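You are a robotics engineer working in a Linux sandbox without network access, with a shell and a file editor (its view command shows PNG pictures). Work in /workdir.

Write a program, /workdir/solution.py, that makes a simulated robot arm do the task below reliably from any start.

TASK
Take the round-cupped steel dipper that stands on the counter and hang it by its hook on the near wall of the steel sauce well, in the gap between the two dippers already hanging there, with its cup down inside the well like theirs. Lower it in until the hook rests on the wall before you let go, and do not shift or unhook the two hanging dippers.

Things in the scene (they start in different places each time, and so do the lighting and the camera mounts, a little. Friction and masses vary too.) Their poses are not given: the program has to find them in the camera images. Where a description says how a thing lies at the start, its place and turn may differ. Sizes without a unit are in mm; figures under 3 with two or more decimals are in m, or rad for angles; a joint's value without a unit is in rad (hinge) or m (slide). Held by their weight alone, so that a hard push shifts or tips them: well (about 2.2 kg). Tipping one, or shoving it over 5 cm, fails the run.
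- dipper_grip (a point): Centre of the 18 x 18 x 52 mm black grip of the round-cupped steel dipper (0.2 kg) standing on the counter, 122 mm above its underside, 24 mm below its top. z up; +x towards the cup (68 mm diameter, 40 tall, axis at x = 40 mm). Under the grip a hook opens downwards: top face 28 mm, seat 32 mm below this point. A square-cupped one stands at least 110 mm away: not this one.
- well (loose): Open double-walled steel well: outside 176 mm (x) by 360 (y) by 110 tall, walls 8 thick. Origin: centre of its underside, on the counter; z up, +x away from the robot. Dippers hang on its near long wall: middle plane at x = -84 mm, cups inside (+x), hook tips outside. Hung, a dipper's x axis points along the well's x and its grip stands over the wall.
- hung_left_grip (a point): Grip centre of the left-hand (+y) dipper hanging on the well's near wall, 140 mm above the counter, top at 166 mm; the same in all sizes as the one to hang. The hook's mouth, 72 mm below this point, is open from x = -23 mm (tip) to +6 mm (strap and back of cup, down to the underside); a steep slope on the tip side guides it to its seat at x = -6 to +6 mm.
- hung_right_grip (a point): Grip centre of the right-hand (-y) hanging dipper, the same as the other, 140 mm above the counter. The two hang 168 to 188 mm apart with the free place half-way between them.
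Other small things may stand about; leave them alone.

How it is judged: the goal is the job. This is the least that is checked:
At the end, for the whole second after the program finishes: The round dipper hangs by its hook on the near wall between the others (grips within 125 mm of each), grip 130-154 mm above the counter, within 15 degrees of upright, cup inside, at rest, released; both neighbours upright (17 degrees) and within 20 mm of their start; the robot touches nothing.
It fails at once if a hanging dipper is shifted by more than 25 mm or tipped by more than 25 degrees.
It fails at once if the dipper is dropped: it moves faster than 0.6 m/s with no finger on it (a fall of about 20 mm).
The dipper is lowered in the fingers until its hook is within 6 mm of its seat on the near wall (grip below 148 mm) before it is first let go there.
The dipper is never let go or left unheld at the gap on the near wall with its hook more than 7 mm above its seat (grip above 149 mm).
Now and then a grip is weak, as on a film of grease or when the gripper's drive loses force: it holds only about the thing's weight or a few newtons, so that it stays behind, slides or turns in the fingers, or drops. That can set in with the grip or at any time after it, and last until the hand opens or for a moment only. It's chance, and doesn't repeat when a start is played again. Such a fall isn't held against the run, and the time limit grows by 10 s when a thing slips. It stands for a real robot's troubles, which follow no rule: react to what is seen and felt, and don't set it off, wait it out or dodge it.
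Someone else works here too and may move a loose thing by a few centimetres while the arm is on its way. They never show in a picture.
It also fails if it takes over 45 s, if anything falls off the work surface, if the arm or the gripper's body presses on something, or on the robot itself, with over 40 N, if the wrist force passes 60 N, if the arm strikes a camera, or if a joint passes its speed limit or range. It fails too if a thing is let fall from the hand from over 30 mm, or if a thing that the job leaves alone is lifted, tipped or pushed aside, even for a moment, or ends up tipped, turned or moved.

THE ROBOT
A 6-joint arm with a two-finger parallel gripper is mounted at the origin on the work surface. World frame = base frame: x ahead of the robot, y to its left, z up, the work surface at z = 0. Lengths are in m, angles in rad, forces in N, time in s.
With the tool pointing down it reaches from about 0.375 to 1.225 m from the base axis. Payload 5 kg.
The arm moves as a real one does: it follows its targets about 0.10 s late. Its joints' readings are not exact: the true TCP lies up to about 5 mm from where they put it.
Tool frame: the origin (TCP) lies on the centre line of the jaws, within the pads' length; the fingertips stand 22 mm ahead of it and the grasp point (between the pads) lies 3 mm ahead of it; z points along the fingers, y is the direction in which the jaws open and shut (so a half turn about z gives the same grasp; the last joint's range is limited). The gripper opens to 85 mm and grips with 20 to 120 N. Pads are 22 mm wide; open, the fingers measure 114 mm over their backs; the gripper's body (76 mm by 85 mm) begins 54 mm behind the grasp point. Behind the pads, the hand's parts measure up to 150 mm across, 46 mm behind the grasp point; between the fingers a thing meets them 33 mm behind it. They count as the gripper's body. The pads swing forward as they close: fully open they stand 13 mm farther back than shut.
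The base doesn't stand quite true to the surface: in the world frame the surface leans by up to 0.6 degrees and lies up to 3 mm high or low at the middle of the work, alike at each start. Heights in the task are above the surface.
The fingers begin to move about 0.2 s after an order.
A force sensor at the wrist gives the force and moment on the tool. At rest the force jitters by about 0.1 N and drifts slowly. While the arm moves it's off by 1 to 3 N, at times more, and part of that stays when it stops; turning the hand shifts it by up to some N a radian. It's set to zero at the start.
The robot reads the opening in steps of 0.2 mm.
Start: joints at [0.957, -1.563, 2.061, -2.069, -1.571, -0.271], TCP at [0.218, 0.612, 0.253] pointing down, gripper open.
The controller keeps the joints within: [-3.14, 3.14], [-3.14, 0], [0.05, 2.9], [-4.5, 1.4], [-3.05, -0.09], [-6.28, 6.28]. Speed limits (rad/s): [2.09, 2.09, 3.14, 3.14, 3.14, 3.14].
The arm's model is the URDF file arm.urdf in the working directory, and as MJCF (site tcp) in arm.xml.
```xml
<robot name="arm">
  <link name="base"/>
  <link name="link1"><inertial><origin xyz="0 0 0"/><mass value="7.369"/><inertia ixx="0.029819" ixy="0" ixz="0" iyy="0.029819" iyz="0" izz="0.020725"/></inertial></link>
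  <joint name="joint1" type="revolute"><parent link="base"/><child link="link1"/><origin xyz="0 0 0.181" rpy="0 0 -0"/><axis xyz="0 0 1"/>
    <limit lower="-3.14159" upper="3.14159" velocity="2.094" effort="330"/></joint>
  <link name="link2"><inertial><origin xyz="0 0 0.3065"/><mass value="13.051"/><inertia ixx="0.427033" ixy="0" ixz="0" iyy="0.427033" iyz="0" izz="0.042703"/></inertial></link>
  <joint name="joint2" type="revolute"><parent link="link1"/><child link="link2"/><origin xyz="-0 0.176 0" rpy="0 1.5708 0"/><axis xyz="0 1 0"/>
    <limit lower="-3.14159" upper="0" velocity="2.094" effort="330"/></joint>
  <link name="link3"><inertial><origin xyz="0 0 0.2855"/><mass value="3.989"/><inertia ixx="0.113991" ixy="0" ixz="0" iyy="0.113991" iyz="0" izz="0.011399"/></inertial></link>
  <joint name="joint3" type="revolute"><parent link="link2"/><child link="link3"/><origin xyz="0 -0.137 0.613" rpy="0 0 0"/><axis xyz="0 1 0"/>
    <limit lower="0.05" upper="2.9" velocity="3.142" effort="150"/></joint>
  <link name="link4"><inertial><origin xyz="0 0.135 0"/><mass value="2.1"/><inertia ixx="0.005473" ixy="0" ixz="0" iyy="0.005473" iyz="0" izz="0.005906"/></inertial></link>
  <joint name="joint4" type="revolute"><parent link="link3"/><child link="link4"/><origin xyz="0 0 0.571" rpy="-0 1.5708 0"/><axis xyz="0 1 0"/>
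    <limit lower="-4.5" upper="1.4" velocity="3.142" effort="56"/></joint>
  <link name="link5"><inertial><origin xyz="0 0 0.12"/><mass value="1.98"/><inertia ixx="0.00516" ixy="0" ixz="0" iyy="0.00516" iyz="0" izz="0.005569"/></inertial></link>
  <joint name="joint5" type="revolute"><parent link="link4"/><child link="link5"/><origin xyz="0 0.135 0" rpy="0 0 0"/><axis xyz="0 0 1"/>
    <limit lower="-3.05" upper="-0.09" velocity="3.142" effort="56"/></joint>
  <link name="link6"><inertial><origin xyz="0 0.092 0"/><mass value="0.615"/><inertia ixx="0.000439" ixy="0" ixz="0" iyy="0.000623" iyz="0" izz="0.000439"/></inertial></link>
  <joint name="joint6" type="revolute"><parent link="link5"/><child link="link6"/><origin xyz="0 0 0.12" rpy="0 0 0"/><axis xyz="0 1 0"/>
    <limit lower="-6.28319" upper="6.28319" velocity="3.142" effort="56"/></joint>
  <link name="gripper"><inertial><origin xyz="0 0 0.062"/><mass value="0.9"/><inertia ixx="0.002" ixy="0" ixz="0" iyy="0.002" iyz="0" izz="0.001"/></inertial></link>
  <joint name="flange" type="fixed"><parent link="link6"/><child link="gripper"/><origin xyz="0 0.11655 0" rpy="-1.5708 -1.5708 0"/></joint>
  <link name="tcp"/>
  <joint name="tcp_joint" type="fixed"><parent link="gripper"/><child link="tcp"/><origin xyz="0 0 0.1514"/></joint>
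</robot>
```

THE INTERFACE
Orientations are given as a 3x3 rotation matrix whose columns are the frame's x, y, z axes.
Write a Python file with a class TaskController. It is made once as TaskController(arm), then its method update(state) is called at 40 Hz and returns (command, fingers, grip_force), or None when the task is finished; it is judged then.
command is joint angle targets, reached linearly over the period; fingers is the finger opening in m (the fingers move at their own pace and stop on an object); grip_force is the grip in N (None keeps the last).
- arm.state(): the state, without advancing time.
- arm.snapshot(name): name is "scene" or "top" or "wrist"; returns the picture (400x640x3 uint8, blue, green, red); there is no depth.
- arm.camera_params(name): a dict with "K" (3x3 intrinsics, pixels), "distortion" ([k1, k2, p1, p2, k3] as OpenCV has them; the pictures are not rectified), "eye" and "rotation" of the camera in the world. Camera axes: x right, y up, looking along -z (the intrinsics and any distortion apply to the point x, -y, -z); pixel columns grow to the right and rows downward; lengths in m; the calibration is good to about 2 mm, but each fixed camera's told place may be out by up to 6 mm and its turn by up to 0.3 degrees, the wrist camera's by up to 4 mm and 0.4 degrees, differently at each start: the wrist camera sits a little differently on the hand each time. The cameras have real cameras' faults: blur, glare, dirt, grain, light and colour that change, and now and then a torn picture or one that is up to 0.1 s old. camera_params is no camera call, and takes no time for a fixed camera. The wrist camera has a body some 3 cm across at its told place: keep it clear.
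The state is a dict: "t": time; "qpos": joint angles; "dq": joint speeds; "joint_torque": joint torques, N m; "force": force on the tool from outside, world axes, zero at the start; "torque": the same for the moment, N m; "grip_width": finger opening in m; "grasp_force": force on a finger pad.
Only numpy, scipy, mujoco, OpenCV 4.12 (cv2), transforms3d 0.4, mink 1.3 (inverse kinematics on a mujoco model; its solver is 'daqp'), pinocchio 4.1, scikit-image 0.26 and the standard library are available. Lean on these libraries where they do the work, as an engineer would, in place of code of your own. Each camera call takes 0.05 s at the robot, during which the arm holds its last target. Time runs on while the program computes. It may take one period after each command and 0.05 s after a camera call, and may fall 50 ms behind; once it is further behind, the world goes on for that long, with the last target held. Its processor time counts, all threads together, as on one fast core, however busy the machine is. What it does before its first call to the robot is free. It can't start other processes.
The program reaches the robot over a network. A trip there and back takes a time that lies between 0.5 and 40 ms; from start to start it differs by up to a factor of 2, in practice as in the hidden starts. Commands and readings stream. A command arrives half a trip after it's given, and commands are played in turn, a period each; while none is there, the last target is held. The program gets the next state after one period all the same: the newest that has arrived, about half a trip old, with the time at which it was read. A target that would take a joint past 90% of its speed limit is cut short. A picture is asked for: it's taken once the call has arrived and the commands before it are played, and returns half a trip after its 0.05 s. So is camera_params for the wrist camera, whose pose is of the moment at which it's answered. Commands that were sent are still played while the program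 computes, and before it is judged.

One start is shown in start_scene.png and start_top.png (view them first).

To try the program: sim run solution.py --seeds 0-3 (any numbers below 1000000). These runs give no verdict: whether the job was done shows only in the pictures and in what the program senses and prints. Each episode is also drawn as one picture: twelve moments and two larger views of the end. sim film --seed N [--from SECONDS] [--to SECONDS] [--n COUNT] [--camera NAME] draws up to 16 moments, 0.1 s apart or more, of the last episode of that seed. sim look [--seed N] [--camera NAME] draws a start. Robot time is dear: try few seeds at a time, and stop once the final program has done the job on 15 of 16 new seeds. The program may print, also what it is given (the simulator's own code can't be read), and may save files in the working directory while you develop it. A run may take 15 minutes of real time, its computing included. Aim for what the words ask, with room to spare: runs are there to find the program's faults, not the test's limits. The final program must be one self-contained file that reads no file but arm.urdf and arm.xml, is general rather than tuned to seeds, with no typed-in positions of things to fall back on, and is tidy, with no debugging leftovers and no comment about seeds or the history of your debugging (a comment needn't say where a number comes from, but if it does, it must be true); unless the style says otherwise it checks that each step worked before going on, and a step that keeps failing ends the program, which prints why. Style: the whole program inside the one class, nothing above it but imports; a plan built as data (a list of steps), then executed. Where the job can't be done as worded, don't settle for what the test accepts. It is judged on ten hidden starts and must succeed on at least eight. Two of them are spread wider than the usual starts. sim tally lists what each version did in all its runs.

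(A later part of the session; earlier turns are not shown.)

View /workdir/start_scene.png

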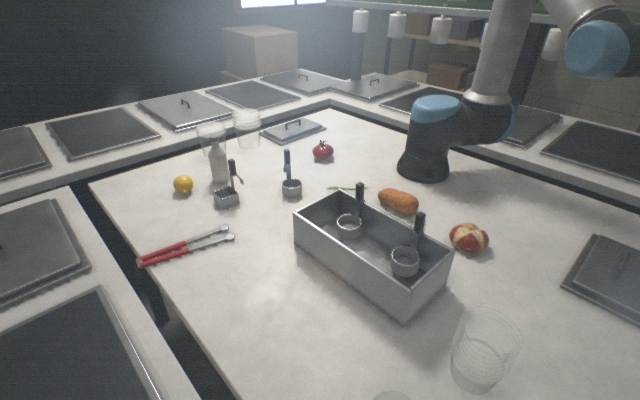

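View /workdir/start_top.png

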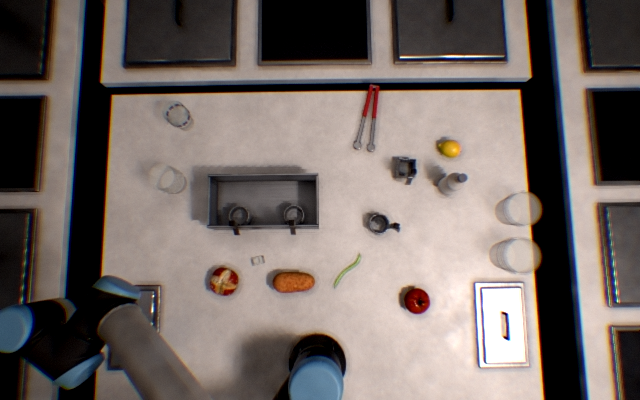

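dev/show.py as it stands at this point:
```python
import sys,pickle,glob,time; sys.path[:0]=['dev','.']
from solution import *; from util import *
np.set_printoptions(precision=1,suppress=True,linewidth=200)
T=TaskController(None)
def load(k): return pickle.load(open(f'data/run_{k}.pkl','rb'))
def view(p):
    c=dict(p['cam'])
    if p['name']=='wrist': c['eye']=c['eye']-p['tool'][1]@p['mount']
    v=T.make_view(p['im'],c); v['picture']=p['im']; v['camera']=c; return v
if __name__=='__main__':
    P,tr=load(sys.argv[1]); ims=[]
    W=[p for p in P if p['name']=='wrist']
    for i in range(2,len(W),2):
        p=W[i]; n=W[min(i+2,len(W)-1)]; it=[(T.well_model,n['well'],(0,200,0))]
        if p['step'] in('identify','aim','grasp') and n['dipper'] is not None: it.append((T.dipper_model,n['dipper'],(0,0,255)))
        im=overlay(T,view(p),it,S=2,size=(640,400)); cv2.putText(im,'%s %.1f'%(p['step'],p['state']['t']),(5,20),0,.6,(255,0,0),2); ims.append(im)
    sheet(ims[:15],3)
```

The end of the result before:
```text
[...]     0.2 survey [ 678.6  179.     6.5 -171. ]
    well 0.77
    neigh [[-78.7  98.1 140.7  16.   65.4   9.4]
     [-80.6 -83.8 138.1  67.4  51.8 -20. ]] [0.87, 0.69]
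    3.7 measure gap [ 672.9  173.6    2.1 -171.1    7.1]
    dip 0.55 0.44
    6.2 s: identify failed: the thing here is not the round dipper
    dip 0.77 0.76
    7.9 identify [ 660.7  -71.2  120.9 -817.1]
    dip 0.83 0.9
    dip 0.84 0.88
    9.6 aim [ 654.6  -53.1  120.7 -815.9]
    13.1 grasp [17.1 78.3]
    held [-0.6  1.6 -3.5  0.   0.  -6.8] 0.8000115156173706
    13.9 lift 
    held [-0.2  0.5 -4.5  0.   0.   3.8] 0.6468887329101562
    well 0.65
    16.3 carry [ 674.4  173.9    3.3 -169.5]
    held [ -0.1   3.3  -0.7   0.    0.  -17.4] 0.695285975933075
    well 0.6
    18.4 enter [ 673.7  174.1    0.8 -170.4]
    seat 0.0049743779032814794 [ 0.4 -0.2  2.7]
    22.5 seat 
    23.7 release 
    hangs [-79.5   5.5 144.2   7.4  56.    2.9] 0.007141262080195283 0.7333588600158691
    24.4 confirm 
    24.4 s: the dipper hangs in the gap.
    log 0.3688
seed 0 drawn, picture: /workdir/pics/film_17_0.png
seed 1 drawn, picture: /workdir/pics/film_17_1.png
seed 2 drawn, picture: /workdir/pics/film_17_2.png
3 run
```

View /workdir/pics/film_17_2.png

```bash
cd /workdir; cat > dev/trace.py <<'E'
import sys; sys.path[:0]=['dev','.']
from show import *
P,tr=load(sys.argv[1]); a,b,k=map(float,sys.argv[2:5])
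for c,st,tg,op in tr[::int(k)]:
    if a<=st['t']<=b:
        T.state=st; print('%.2f'%st['t'],c,tg*1e3,(T.tool()[0]-tg)*1e3,'F',st['force'],'M',st['torque']*100,'%.1f %.1f'%(st['grip_width']*1e3,st['grasp_force']))
E
python3 dev/trace.py 0.3688 11.9 23.5 4; python3 dev/show.py 0.3688
```

View /workdir/m.png

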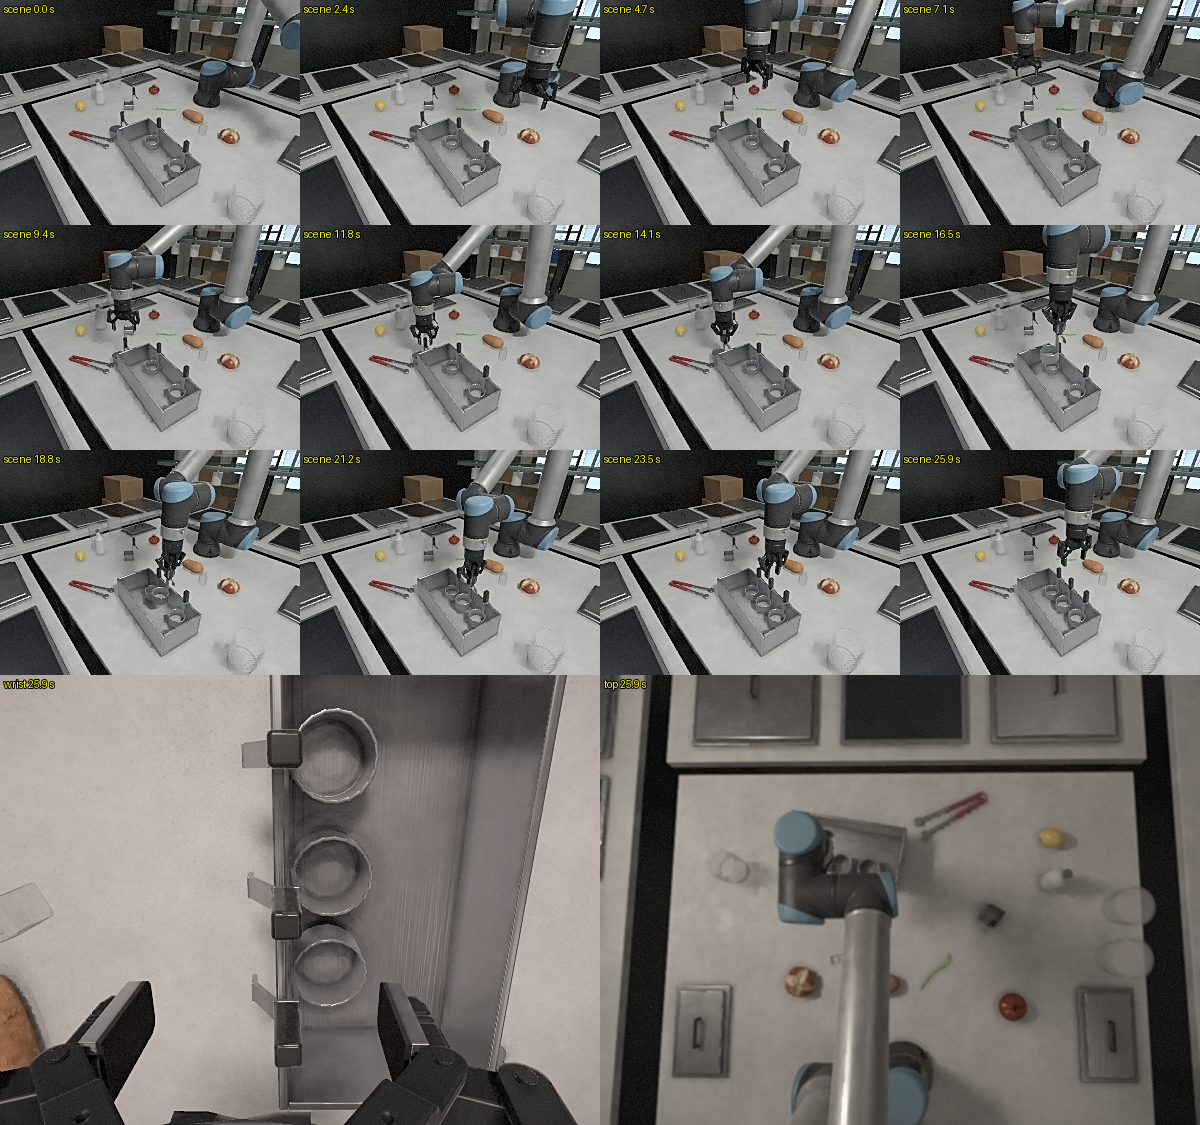

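```text
11.95 grasp [654.6 -53.1 126.7] [-0.   0.   0.1] F [ 0.2 -0.3  0.5] M [0.3 0.6 0. ] 44.1 0.0
12.05 grasp [654.6 -53.1 126.7] [-0.  0. -0.] F [ 0.3 -0.3  0.3] M [ 0.4  0.9 -0.3] 44.1 0.0
12.15 grasp [654.6 -53.1 126.7] [-0.  0. -0.] F [ 0.2 -0.2  0.4] M [ 0.7  0.7 -0.8] 44.1 0.0
12.36 grasp [654.6 -53.1 126.7] [ 0. -0. -0.] F [ 0.2 -0.2  0.2] M [1.  1.5 0.5] 44.1 0.0
12.46 grasp [654.6 -53.1 126.7] [ 0. -0. -0.] F [ 0.5 -0.3  0.2] M [-0.   1.7 -0.3] 44.1 0.0
12.56 grasp [654.6 -53.1 126.7] [0. 0. 0.] F [ 0.2 -0.3  0.2] M [0.7 0.3 0.6] 41.6 0.0
12.66 grasp [654.6 -53.1 126.7] [ 0. -0.  0.] F [ 0.2 -0.3  0.3] M [ 0.2 -0.2  0.4] 27.0 0.0
12.76 grasp [654.6 -53.1 126.7] [ 0.1 -0.   0.1] F [-0.5  0.   2.6] M [ 9.6 17.3  0.1] 17.1 78.4
12.86 grasp [654.6 -53.1 126.7] [ 0.  -0.   0.1] F [ 0.1 -0.3  1.1] M [ 4.4  8.5 -0.2] 17.1 78.3
12.96 grasp [654.6 -53.1 126.7] [ 0.1 -0.   0.1] F [ 0.3 -0.2  1.2] M [3.7 8.6 0.4] 17.1 78.3
13.06 grasp [654.6 -53.1 126.7] [ 0.  -0.   0.1] F [ 0.1 -0.2  1.2] M [ 4.4  7.6 -0.2] 17.1 78.3
13.16 lift [654.6 -53.1 127. ] [ 0.1 -0.  -0.2] F [-0.1 -0.1  1.2] M [4.3 8.1 0.1] 17.1 78.3
13.26 lift [654.6 -53.1 131. ] [-0.1  0.  -4.1] F [ 0.1  0.2 -3. ] M [ 6.4  8.7 -0.7] 17.1 78.0
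13.36 lift [654.6 -53.1 138.6] [-0.4  0.1 -8.7] F [ 0.1 -0.2 -3.7] M [ 7.5  8.  -0.2] 17.1 78.0
13.46 lift [654.6 -53.1 144. ] [-0.3  0.1 -7.2] F [-0.  -0.4 -2.3] M [ 7.2  7.3 -0.1] 17.1 78.0
13.56 lift [654.6 -53.1 144.7] [-0.1  0.  -2.1] F [ 0.  -0.1 -1.9] M [6.3 5.7 0.7] 17.1 78.0
13.66 lift [654.6 -53.1 144.7] [-0.1  0.  -0.3] F [ 0.4  0.  -2.6] M [6.9 6.6 0.1] 17.1 78.0
13.76 lift [654.6 -53.1 144.7] [-0.2  0.1 -0.2] F [ 0.4 -0.1 -3. ] M [7.2 8.2 0.4] 17.1 78.0
13.86 carry [654.6 -53.1 144.8] [-0.2  0.1 -0.3] F [ 0.5 -0.2 -3. ] M [7.1 8.  0.1] 17.1 78.0
14.07 carry [654.6 -53.1 148.1] [-0.2  0.1 -3.5] F [ 0.6 -0.1 -3.3] M [7.  7.4 0.7] 17.1 78.0
14.17 carry [654.6 -53.1 161. ] [ -0.4   0.1 -13.7] F [ 1.  -0.3 -3.9] M [7.6 7.7 1.1] 17.1 78.0
14.27 carry [654.6 -53.1 184.8] [ -0.6   0.2 -26.6] F [-0.4  0.4 -5. ] M [ 8.7  7.9 -0.5] 17.1 78.0
14.37 carry [654.6 -53.1 216.4] [ -0.5   0.1 -36.8] F [ 0.8 -0.6 -4.5] M [ 6.8  7.7 -0.5] 17.1 78.0
14.47 carry [654.6 -53.1 250.3] [ -0.2   0.1 -40.8] F [-0.5 -0.5 -3.4] M [ 7.2  7.  -0. ] 17.1 78.0
14.57 carry [654.6 -53.1 280.4] [  0.1  -0.  -37.4] F [-0.8  0.4 -1.7] M [ 7.   6.  -0.1] 17.1 78.0
14.67 carry [654.6 -53.1 301.6] [  0.3  -0.1 -27.7] F [ 0.4  0.7 -0.5] M [ 7.5  5.8 -0.6] 17.1 78.0
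14.77 carry [654.6 -53.1 311.8] [  0.3  -0.1 -14.8] F [-0.4  0.3 -0.6] M [ 6.4  5.7 -0.2] 17.1 78.0
14.87 carry [654.6 -53.1 313.6] [ 0.3 -0.1 -4. ] F [ 0.2 -0.2 -1.1] M [ 6.8  5.8 -0.4] 17.1 78.0
14.97 carry [654.2 -53.  313.6] [ 0.5 -0.1 -0.4] F [-0.1 -0.1 -2.1] M [6.5 6.5 0.4] 17.1 78.0
15.07 carry [652.  -52.2 313.6] [ 2.1 -0.9 -0.2] F [ 0.   0.  -2.5] M [ 4.3  1.8 -0.6] 17.1 78.0
15.17 carry [648.  -48.  313.6] [ 4.3 -4.1 -0.3] F [-0.1 -0.3 -2.9] M [ 0.   0.9 -0.9] 17.1 78.0
15.27 carry [643.7 -35.7 313.6] [  4.9 -12.8  -0.3] F [-0.5 -1.6 -2.9] M [-16.3   6.2  -1.2] 17.1 78.0
15.37 carry [641.6 -10.3 313.6] [  3.  -27.4  -0.3] F [-0.5 -1.6 -2. ] M [-32.4  12.5  -1.4] 17.1 78.0
15.47 carry [643.2  29.4 313.6] [ -1.  -44.1  -0.3] F [-1. -3. -2.] M [-40.3  17.7  -1.4] 17.1 78.0
15.57 carry [648.3  78.1 313.6] [ -5.  -56.3  -0.3] F [-0.9 -1.5 -1.7] M [-28.8  18.9  -1. ] 17.1 78.0
15.67 carry [654.9 125.5 313.6] [ -7.2 -57.3  -0.2] F [ 0.6  0.4 -2.5] M [ 0.1 13.3  0.1] 17.1 78.0
15.77 carry [660.6 160.7 313.6] [ -6.7 -45.4  -0.1] F [ 0.5  3.  -1.1] M [32.8  6.5  1.9] 17.1 78.0
15.87 carry [663.5 177.8 313.6] [ -4.1 -25.1  -0.2] F [ 0.3  3.2 -2.1] M [54.5  2.1  2.3] 17.1 78.0
15.97 carry [664.  180.7 313.6] [-1.4 -7.1 -0.2] F [ 1.1  2.  -2.5] M [48.7  1.   1.3] 17.1 78.0
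16.07 carry [664.  180.7 313.6] [-0.4 -0.8 -0.3] F [ 0.1  0.9 -2.6] M [15.3  6.5  0.3] 17.1 78.0
16.17 carry [664.  180.7 313.6] [-0.2  0.  -0.3] F [-0.  -0.1 -2.7] M [1.6 8.4 0.1] 17.1 78.0
16.27 carry [664.  180.7 313.6] [-0.2  0.  -0.3] F [ 0.1 -0.2 -2.7] M [0.4 8.7 0.2] 17.1 78.0
16.68 enter [658.9 181.8 311.4] [ 4.8 -1.1  1.8] F [ 0.4 -0.4 -2.5] M [-2.1  0.7  0.1] 17.1 78.0
16.77 enter [640.5 185.7 303.6] [18.9 -4.1  7.8] F [ 1.9 -1.  -1.8] M [ -9.4 -32.5  -0.4] 17.1 78.0
16.88 enter [624.7 189.  296.9] [19.5 -4.2  8.1] F [ 0.  -0.8 -1.9] M [ 0.3  3.5 -0.1] 17.1 78.0
16.98 enter [622.3 189.5 295.9] [ 5.8 -1.2  2.2] F [-1.9  0.3 -4. ] M [11.8 50.5  0.5] 17.1 77.9
17.07 enter [622.1 189.6 294.9] [ 0.5 -0.1  0.9] F [-0.4  0.1 -2.7] M [ 5.5 21.9  0.2] 17.1 77.9
17.18 enter [621.6 189.7 290.9] [ 0.4 -0.1  3.9] F [-0.3 -0.4 -2.3] M [ 2.8  7.8 -0. ] 17.1 77.9
17.27 enter [620.6 189.8 283.1] [ 1.  -0.2  8.4] F [ 0.4  0.  -1.8] M [2.8 6.5 0.3] 17.1 77.9
17.38 enter [619.1 190.1 271.6] [ 1.7 -0.3 12.7] F [ 0.1  0.6 -1.8] M [ 3.   6.9 -0.3] 17.1 77.9
17.48 enter [617.3 190.4 257.8] [ 2.1 -0.3 15.9] F [ 0.1 -0.9 -2.8] M [ 3.3  6.4 -1. ] 17.1 77.9
17.57 enter [615.4 190.7 243. ] [ 2.2 -0.4 17.3] F [ 0.7  0.1 -2.3] M [ 2.9  7.8 -0.2] 17.1 77.9
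17.68 enter [613.6 191.  229.1] [ 2.1 -0.4 16.6] F [-0.3 -0.2 -2.8] M [ 3.4  8.6 -0.4] 17.1 77.9
17.77 enter [612.1 191.3 217.7] [ 1.7 -0.3 14. ] F [-0.4 -0.5 -3.5] M [ 3.   8.6 -0.7] 17.1 77.9
17.88 enter [611.1 191.5 209.9] [ 1.1 -0.2  9.9] F [-0.1  0.3 -3.3] M [3.2 9.7 0.5] 17.1 77.9
17.98 enter [610.6 191.5 205.9] [ 0.4 -0.1  5.3] F [-0.5 -0.1 -2.9] M [ 2.8 10.   0.3] 17.1 77.9
18.07 enter [610.4 191.6 204.9] [-0.1 -0.1  1.5] F [-0.   0.  -2.7] M [ 2.6  9.8 -0.6] 17.1 77.9
18.18 enter [610.4 191.6 204.9] [-0.3 -0.  -0.1] F [ 0.3 -0.2 -2.6] M [ 3.3  9.2 -0. ] 17.1 77.9
18.27 enter [610.4 191.6 204.9] [-0.2 -0.  -0.3] F [ 0.2  0.2 -2.3] M [2.7 8.3 0.8] 17.1 77.9
18.38 enter [610.4 191.6 204.9] [-0.2 -0.  -0.3] F [ 0.2  0.2 -2.3] M [2.7 8.4 0.1] 17.1 77.9
18.78 seat [608.1 191.4 202.1] [2.1 0.2 2.6] F [ 0.3  0.2 -2.1] M [2.4 6.8 0.2] 17.1 77.9
18.88 seat [600.3 190.8 192.4] [8.1 0.6 9.8] F [ 1.6  0.3 -1.5] M [  5.5 -14.5  -0.5] 17.1 77.9
18.98 seat [599.4 190.7 191.4] [2.5 0.2 3. ] F [-1.2  0.1 -4.5] M [-5.  31.   0.5] 17.1 78.0
19.08 seat [599.4 190.7 190.2] [-0.1 -0.   1.1] F [-0.4 -0.4 -3.1] M [-4.  15.6 -0.2] 17.1 78.0
19.18 seat [599.4 190.7 187. ] [-0.2 -0.   3.1] F [ 0.   0.  -2.5] M [-3.1  9.5 -0.2] 17.1 78.0
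19.28 seat [599.4 190.7 182.4] [-0.1 -0.   5. ] F [ 0.1 -0.2 -2.2] M [-3.8  9.   0.1] 17.1 78.0
19.38 seat [599.4 190.7 177.9] [-0.2 -0.   5.3] F [ 0.4 -0.1 -3.1] M [-3.8  9.2 -0.3] 17.1 78.0
19.48 seat [599.4 190.7 174.7] [-0.2 -0.   3.9] F [-0.  -0.  -3.2] M [-3.5  9.7  0.6] 17.1 78.0
19.58 seat [599.4 190.7 173.5] [-0.3 -0.   1.6] F [-0.5 -0.1 -3. ] M [-3.8  8.9 -0.1] 17.1 78.0
19.68 seat [599.4 190.7 173.4] [-0.3 -0.   0.1] F [-0.2 -0.2 -2.9] M [-2.8  9.5 -0.1] 17.1 78.0
19.78 seat [599.1 190.8 172.9] [ 0.1 -0.1  0.2] F [-0.  -0.2 -2.5] M [-3.5  7.7 -0.2] 17.1 78.0
19.88 seat [598.1 191.  171.5] [ 0.8 -0.1  1.3] F [-0.2 -0.1 -2.3] M [-3.7  7.4 -0.6] 17.1 78.0
19.98 seat [596.6 191.2 169.3] [ 1.5 -0.3  2.2] F [ 0.2 -0.1 -2.7] M [-3.8  8.2 -0.8] 17.1 78.0
20.08 seat [595.  191.5 166.9] [ 1.8 -0.3  2.6] F [-0.1 -0.3 -2.7] M [-3.4  8.7 -0.1] 17.1 78.0
20.18 seat [593.6 191.7 164.9] [ 1.5 -0.3  2.3] F [-0.2  0.1 -2.7] M [-2.4 10.2  0.2] 17.1 78.0
20.28 seat [592.8 191.9 163.7] [ 0.9 -0.2  1.4] F [-0.1 -0.2 -3.1] M [-3.2 10.9 -0.7] 17.1 78.0
20.38 seat [592.5 191.9 163.4] [ 0.2 -0.1  0.3] F [-0.1 -0.2 -3. ] M [-3.4 11.3 -0.4] 17.1 78.0
20.48 seat [592.5 191.9 163.4] [-0.2 -0.  -0.2] F [ 0.2 -0.1 -2.7] M [-3.1 10.  -0.2] 17.1 78.0
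20.58 seat [592.5 191.9 163.4] [-0.2 -0.  -0.2] F [ 0.2 -0.2 -2.7] M [-2.6 10.   0.2] 17.1 78.0
20.68 seat [592.5 191.9 163.4] [-0.2 -0.  -0.2] F [ 0.2 -0.2 -2.7] M [-3.6  9.8 -0.1] 17.1 78.0
20.78 seat [592.5 191.9 162.7] [-0.2 -0.   0.5] F [ 0.1 -0.2 -2.7] M [-3.5 10.3 -0.3] 17.1 78.0
20.88 seat [592.5 191.9 161.7] [-0.2 -0.   0.9] F [ 0.  -0.3 -2.6] M [-2.5  9.6  0. ] 17.1 78.0
20.98 seat [592.5 191.9 160.7] [-0.2 -0.   1. ] F [ 0.3 -0.1 -2.7] M [-3.4  9.8  0.5] 17.1 78.0
21.08 seat [592.5 191.9 159.7] [-0.2 -0.   1. ] F [ 0.3  0.3 -2.7] M [-3.9  9.1  0.3] 17.1 78.0
21.18 seat [592.5 191.9 158.7] [-0.2 -0.   1. ] F [-0.2  0.1 -2.5] M [-2.9  9.6  0.1] 17.1 78.0
21.28 seat [592.5 191.9 157.7] [-0.2 -0.   1. ] F [-0.1  0.2 -2.7] M [-3.1  8.7  0.2] 17.1 78.0
21.38 seat [592.5 191.9 156.7] [-0.2 -0.   1. ] F [ 0.2  0.  -2.8] M [-3.3  9.3  0.2] 17.1 78.0
21.48 seat [592.5 191.9 155.7] [-0.2 -0.   1. ] F [ 0.  -0.1 -2.5] M [-3.2  9.3  0.8] 17.1 78.0
21.58 seat [592.5 191.9 154.7] [-0.2 -0.   1. ] F [-0.2 -0.2 -2.6] M [-4.2  9.4 -0.2] 17.1 78.0
21.68 seat [592.5 191.9 153.7] [-0.2 -0.   1. ] F [-0.1 -0.2 -2.1] M [-3.8  9.1 -0.7] 17.1 78.0
21.78 seat [592.5 191.9 152.7] [-0.2 -0.   1. ] F [ 0.  -0.3 -2.5] M [-3.3  8.  -0.4] 17.1 78.0
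21.88 seat [592.5 191.9 151.7] [-0.2 -0.   1. ] F [ 0.2 -0.8 -2.3] M [-2.7 10.2 -0.9] 17.1 78.0
21.98 seat [592.5 191.9 150.7] [-0.2 -0.   1. ] F [ 0.3 -0.6 -2.6] M [-3.2  9.3 -0.2] 17.1 78.0
22.08 seat [592.5 191.9 149.7] [-0.2 -0.   1. ] F [ 0.4 -0.4 -2.7] M [-2.9  9.9 -0.4] 17.1 78.0
22.18 seat [592.5 191.9 148.7] [-0.2 -0.   1. ] F [-0.   0.1 -2.3] M [-2.9  9.7  0.1] 17.1 78.0
22.28 seat [592.5 191.9 147.7] [-0.2 -0.   1. ] F [ 0.1 -0.1 -2.2] M [-3.3  9.1  0.2] 17.1 78.0
22.38 seat [592.5 191.9 148.4] [ 0.1  0.  -0. ] F [-0.4 -0.3  3.4] M [-4.2 37.4  0.2] 17.1 79.0
22.48 seat [592.5 191.9 148.4] [ 0.1 -0.   0. ] F [ 0.6 -0.3 -0. ] M [-3.3 -5.6 -0.4] 17.1 78.6
22.58 release [592.5 191.9 148.4] [ 0. -0.  0.] F [ 0.6 -0.3  0.1] M [-1.8 -6.7 -0.1] 17.1 78.6
22.68 release [592.5 191.9 148.4] [ 0. -0.  0.] F [ 0.5 -0.2  0.1] M [-1.5 -7.4 -1. ] 17.1 78.6
22.78 release [592.5 191.9 148.4] [-0. -0. -0.] F [-0.  -0.4 -0.2] M [-1.6 -4.6 -1.5] 23.0 0.2
22.88 release [592.5 191.9 148.4] [-0.  0. -0.] F [ 0.1 -0.4  0.1] M [-2.9  0.9 -0.4] 37.8 0.0
22.98 release [592.5 191.9 148.4] [ 0. -0.  0.] F [ 0.1 -0.2  0.1] M [-2.9  1.8 -0.5] 44.1 0.0
23.08 release [592.5 191.9 148.4] [-0.  0.  0.] F [ 0.1 -0.3 -0. ] M [-2.6  0.7 -0.1] 44.1 0.0
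23.18 release [592.5 191.9 150.3] [-0.   0.  -1.9] F [ 0.1 -0.3  0.2] M [-3.3  0.7 -0.5] 44.1 0.0
23.28 release [592.5 191.9 166. ] [ -0.2  -0.  -15.8] F [-0.3 -0.1 -1.5] M [-3.7  1.1 -0.9] 44.1 0.0
23.38 release [592.5 191.9 196.3] [ -0.5  -0.1 -33.4] F [ 0.3  0.5 -2.2] M [-3.8  2.9 -0.2] 44.1 0.0
23.48 release [592.5 191.9 228.6] [ -0.2  -0.  -38.7] F [ 0.3  0.3 -1. ] M [-3.2  1.5 -0.7] 44.1 0.0
```

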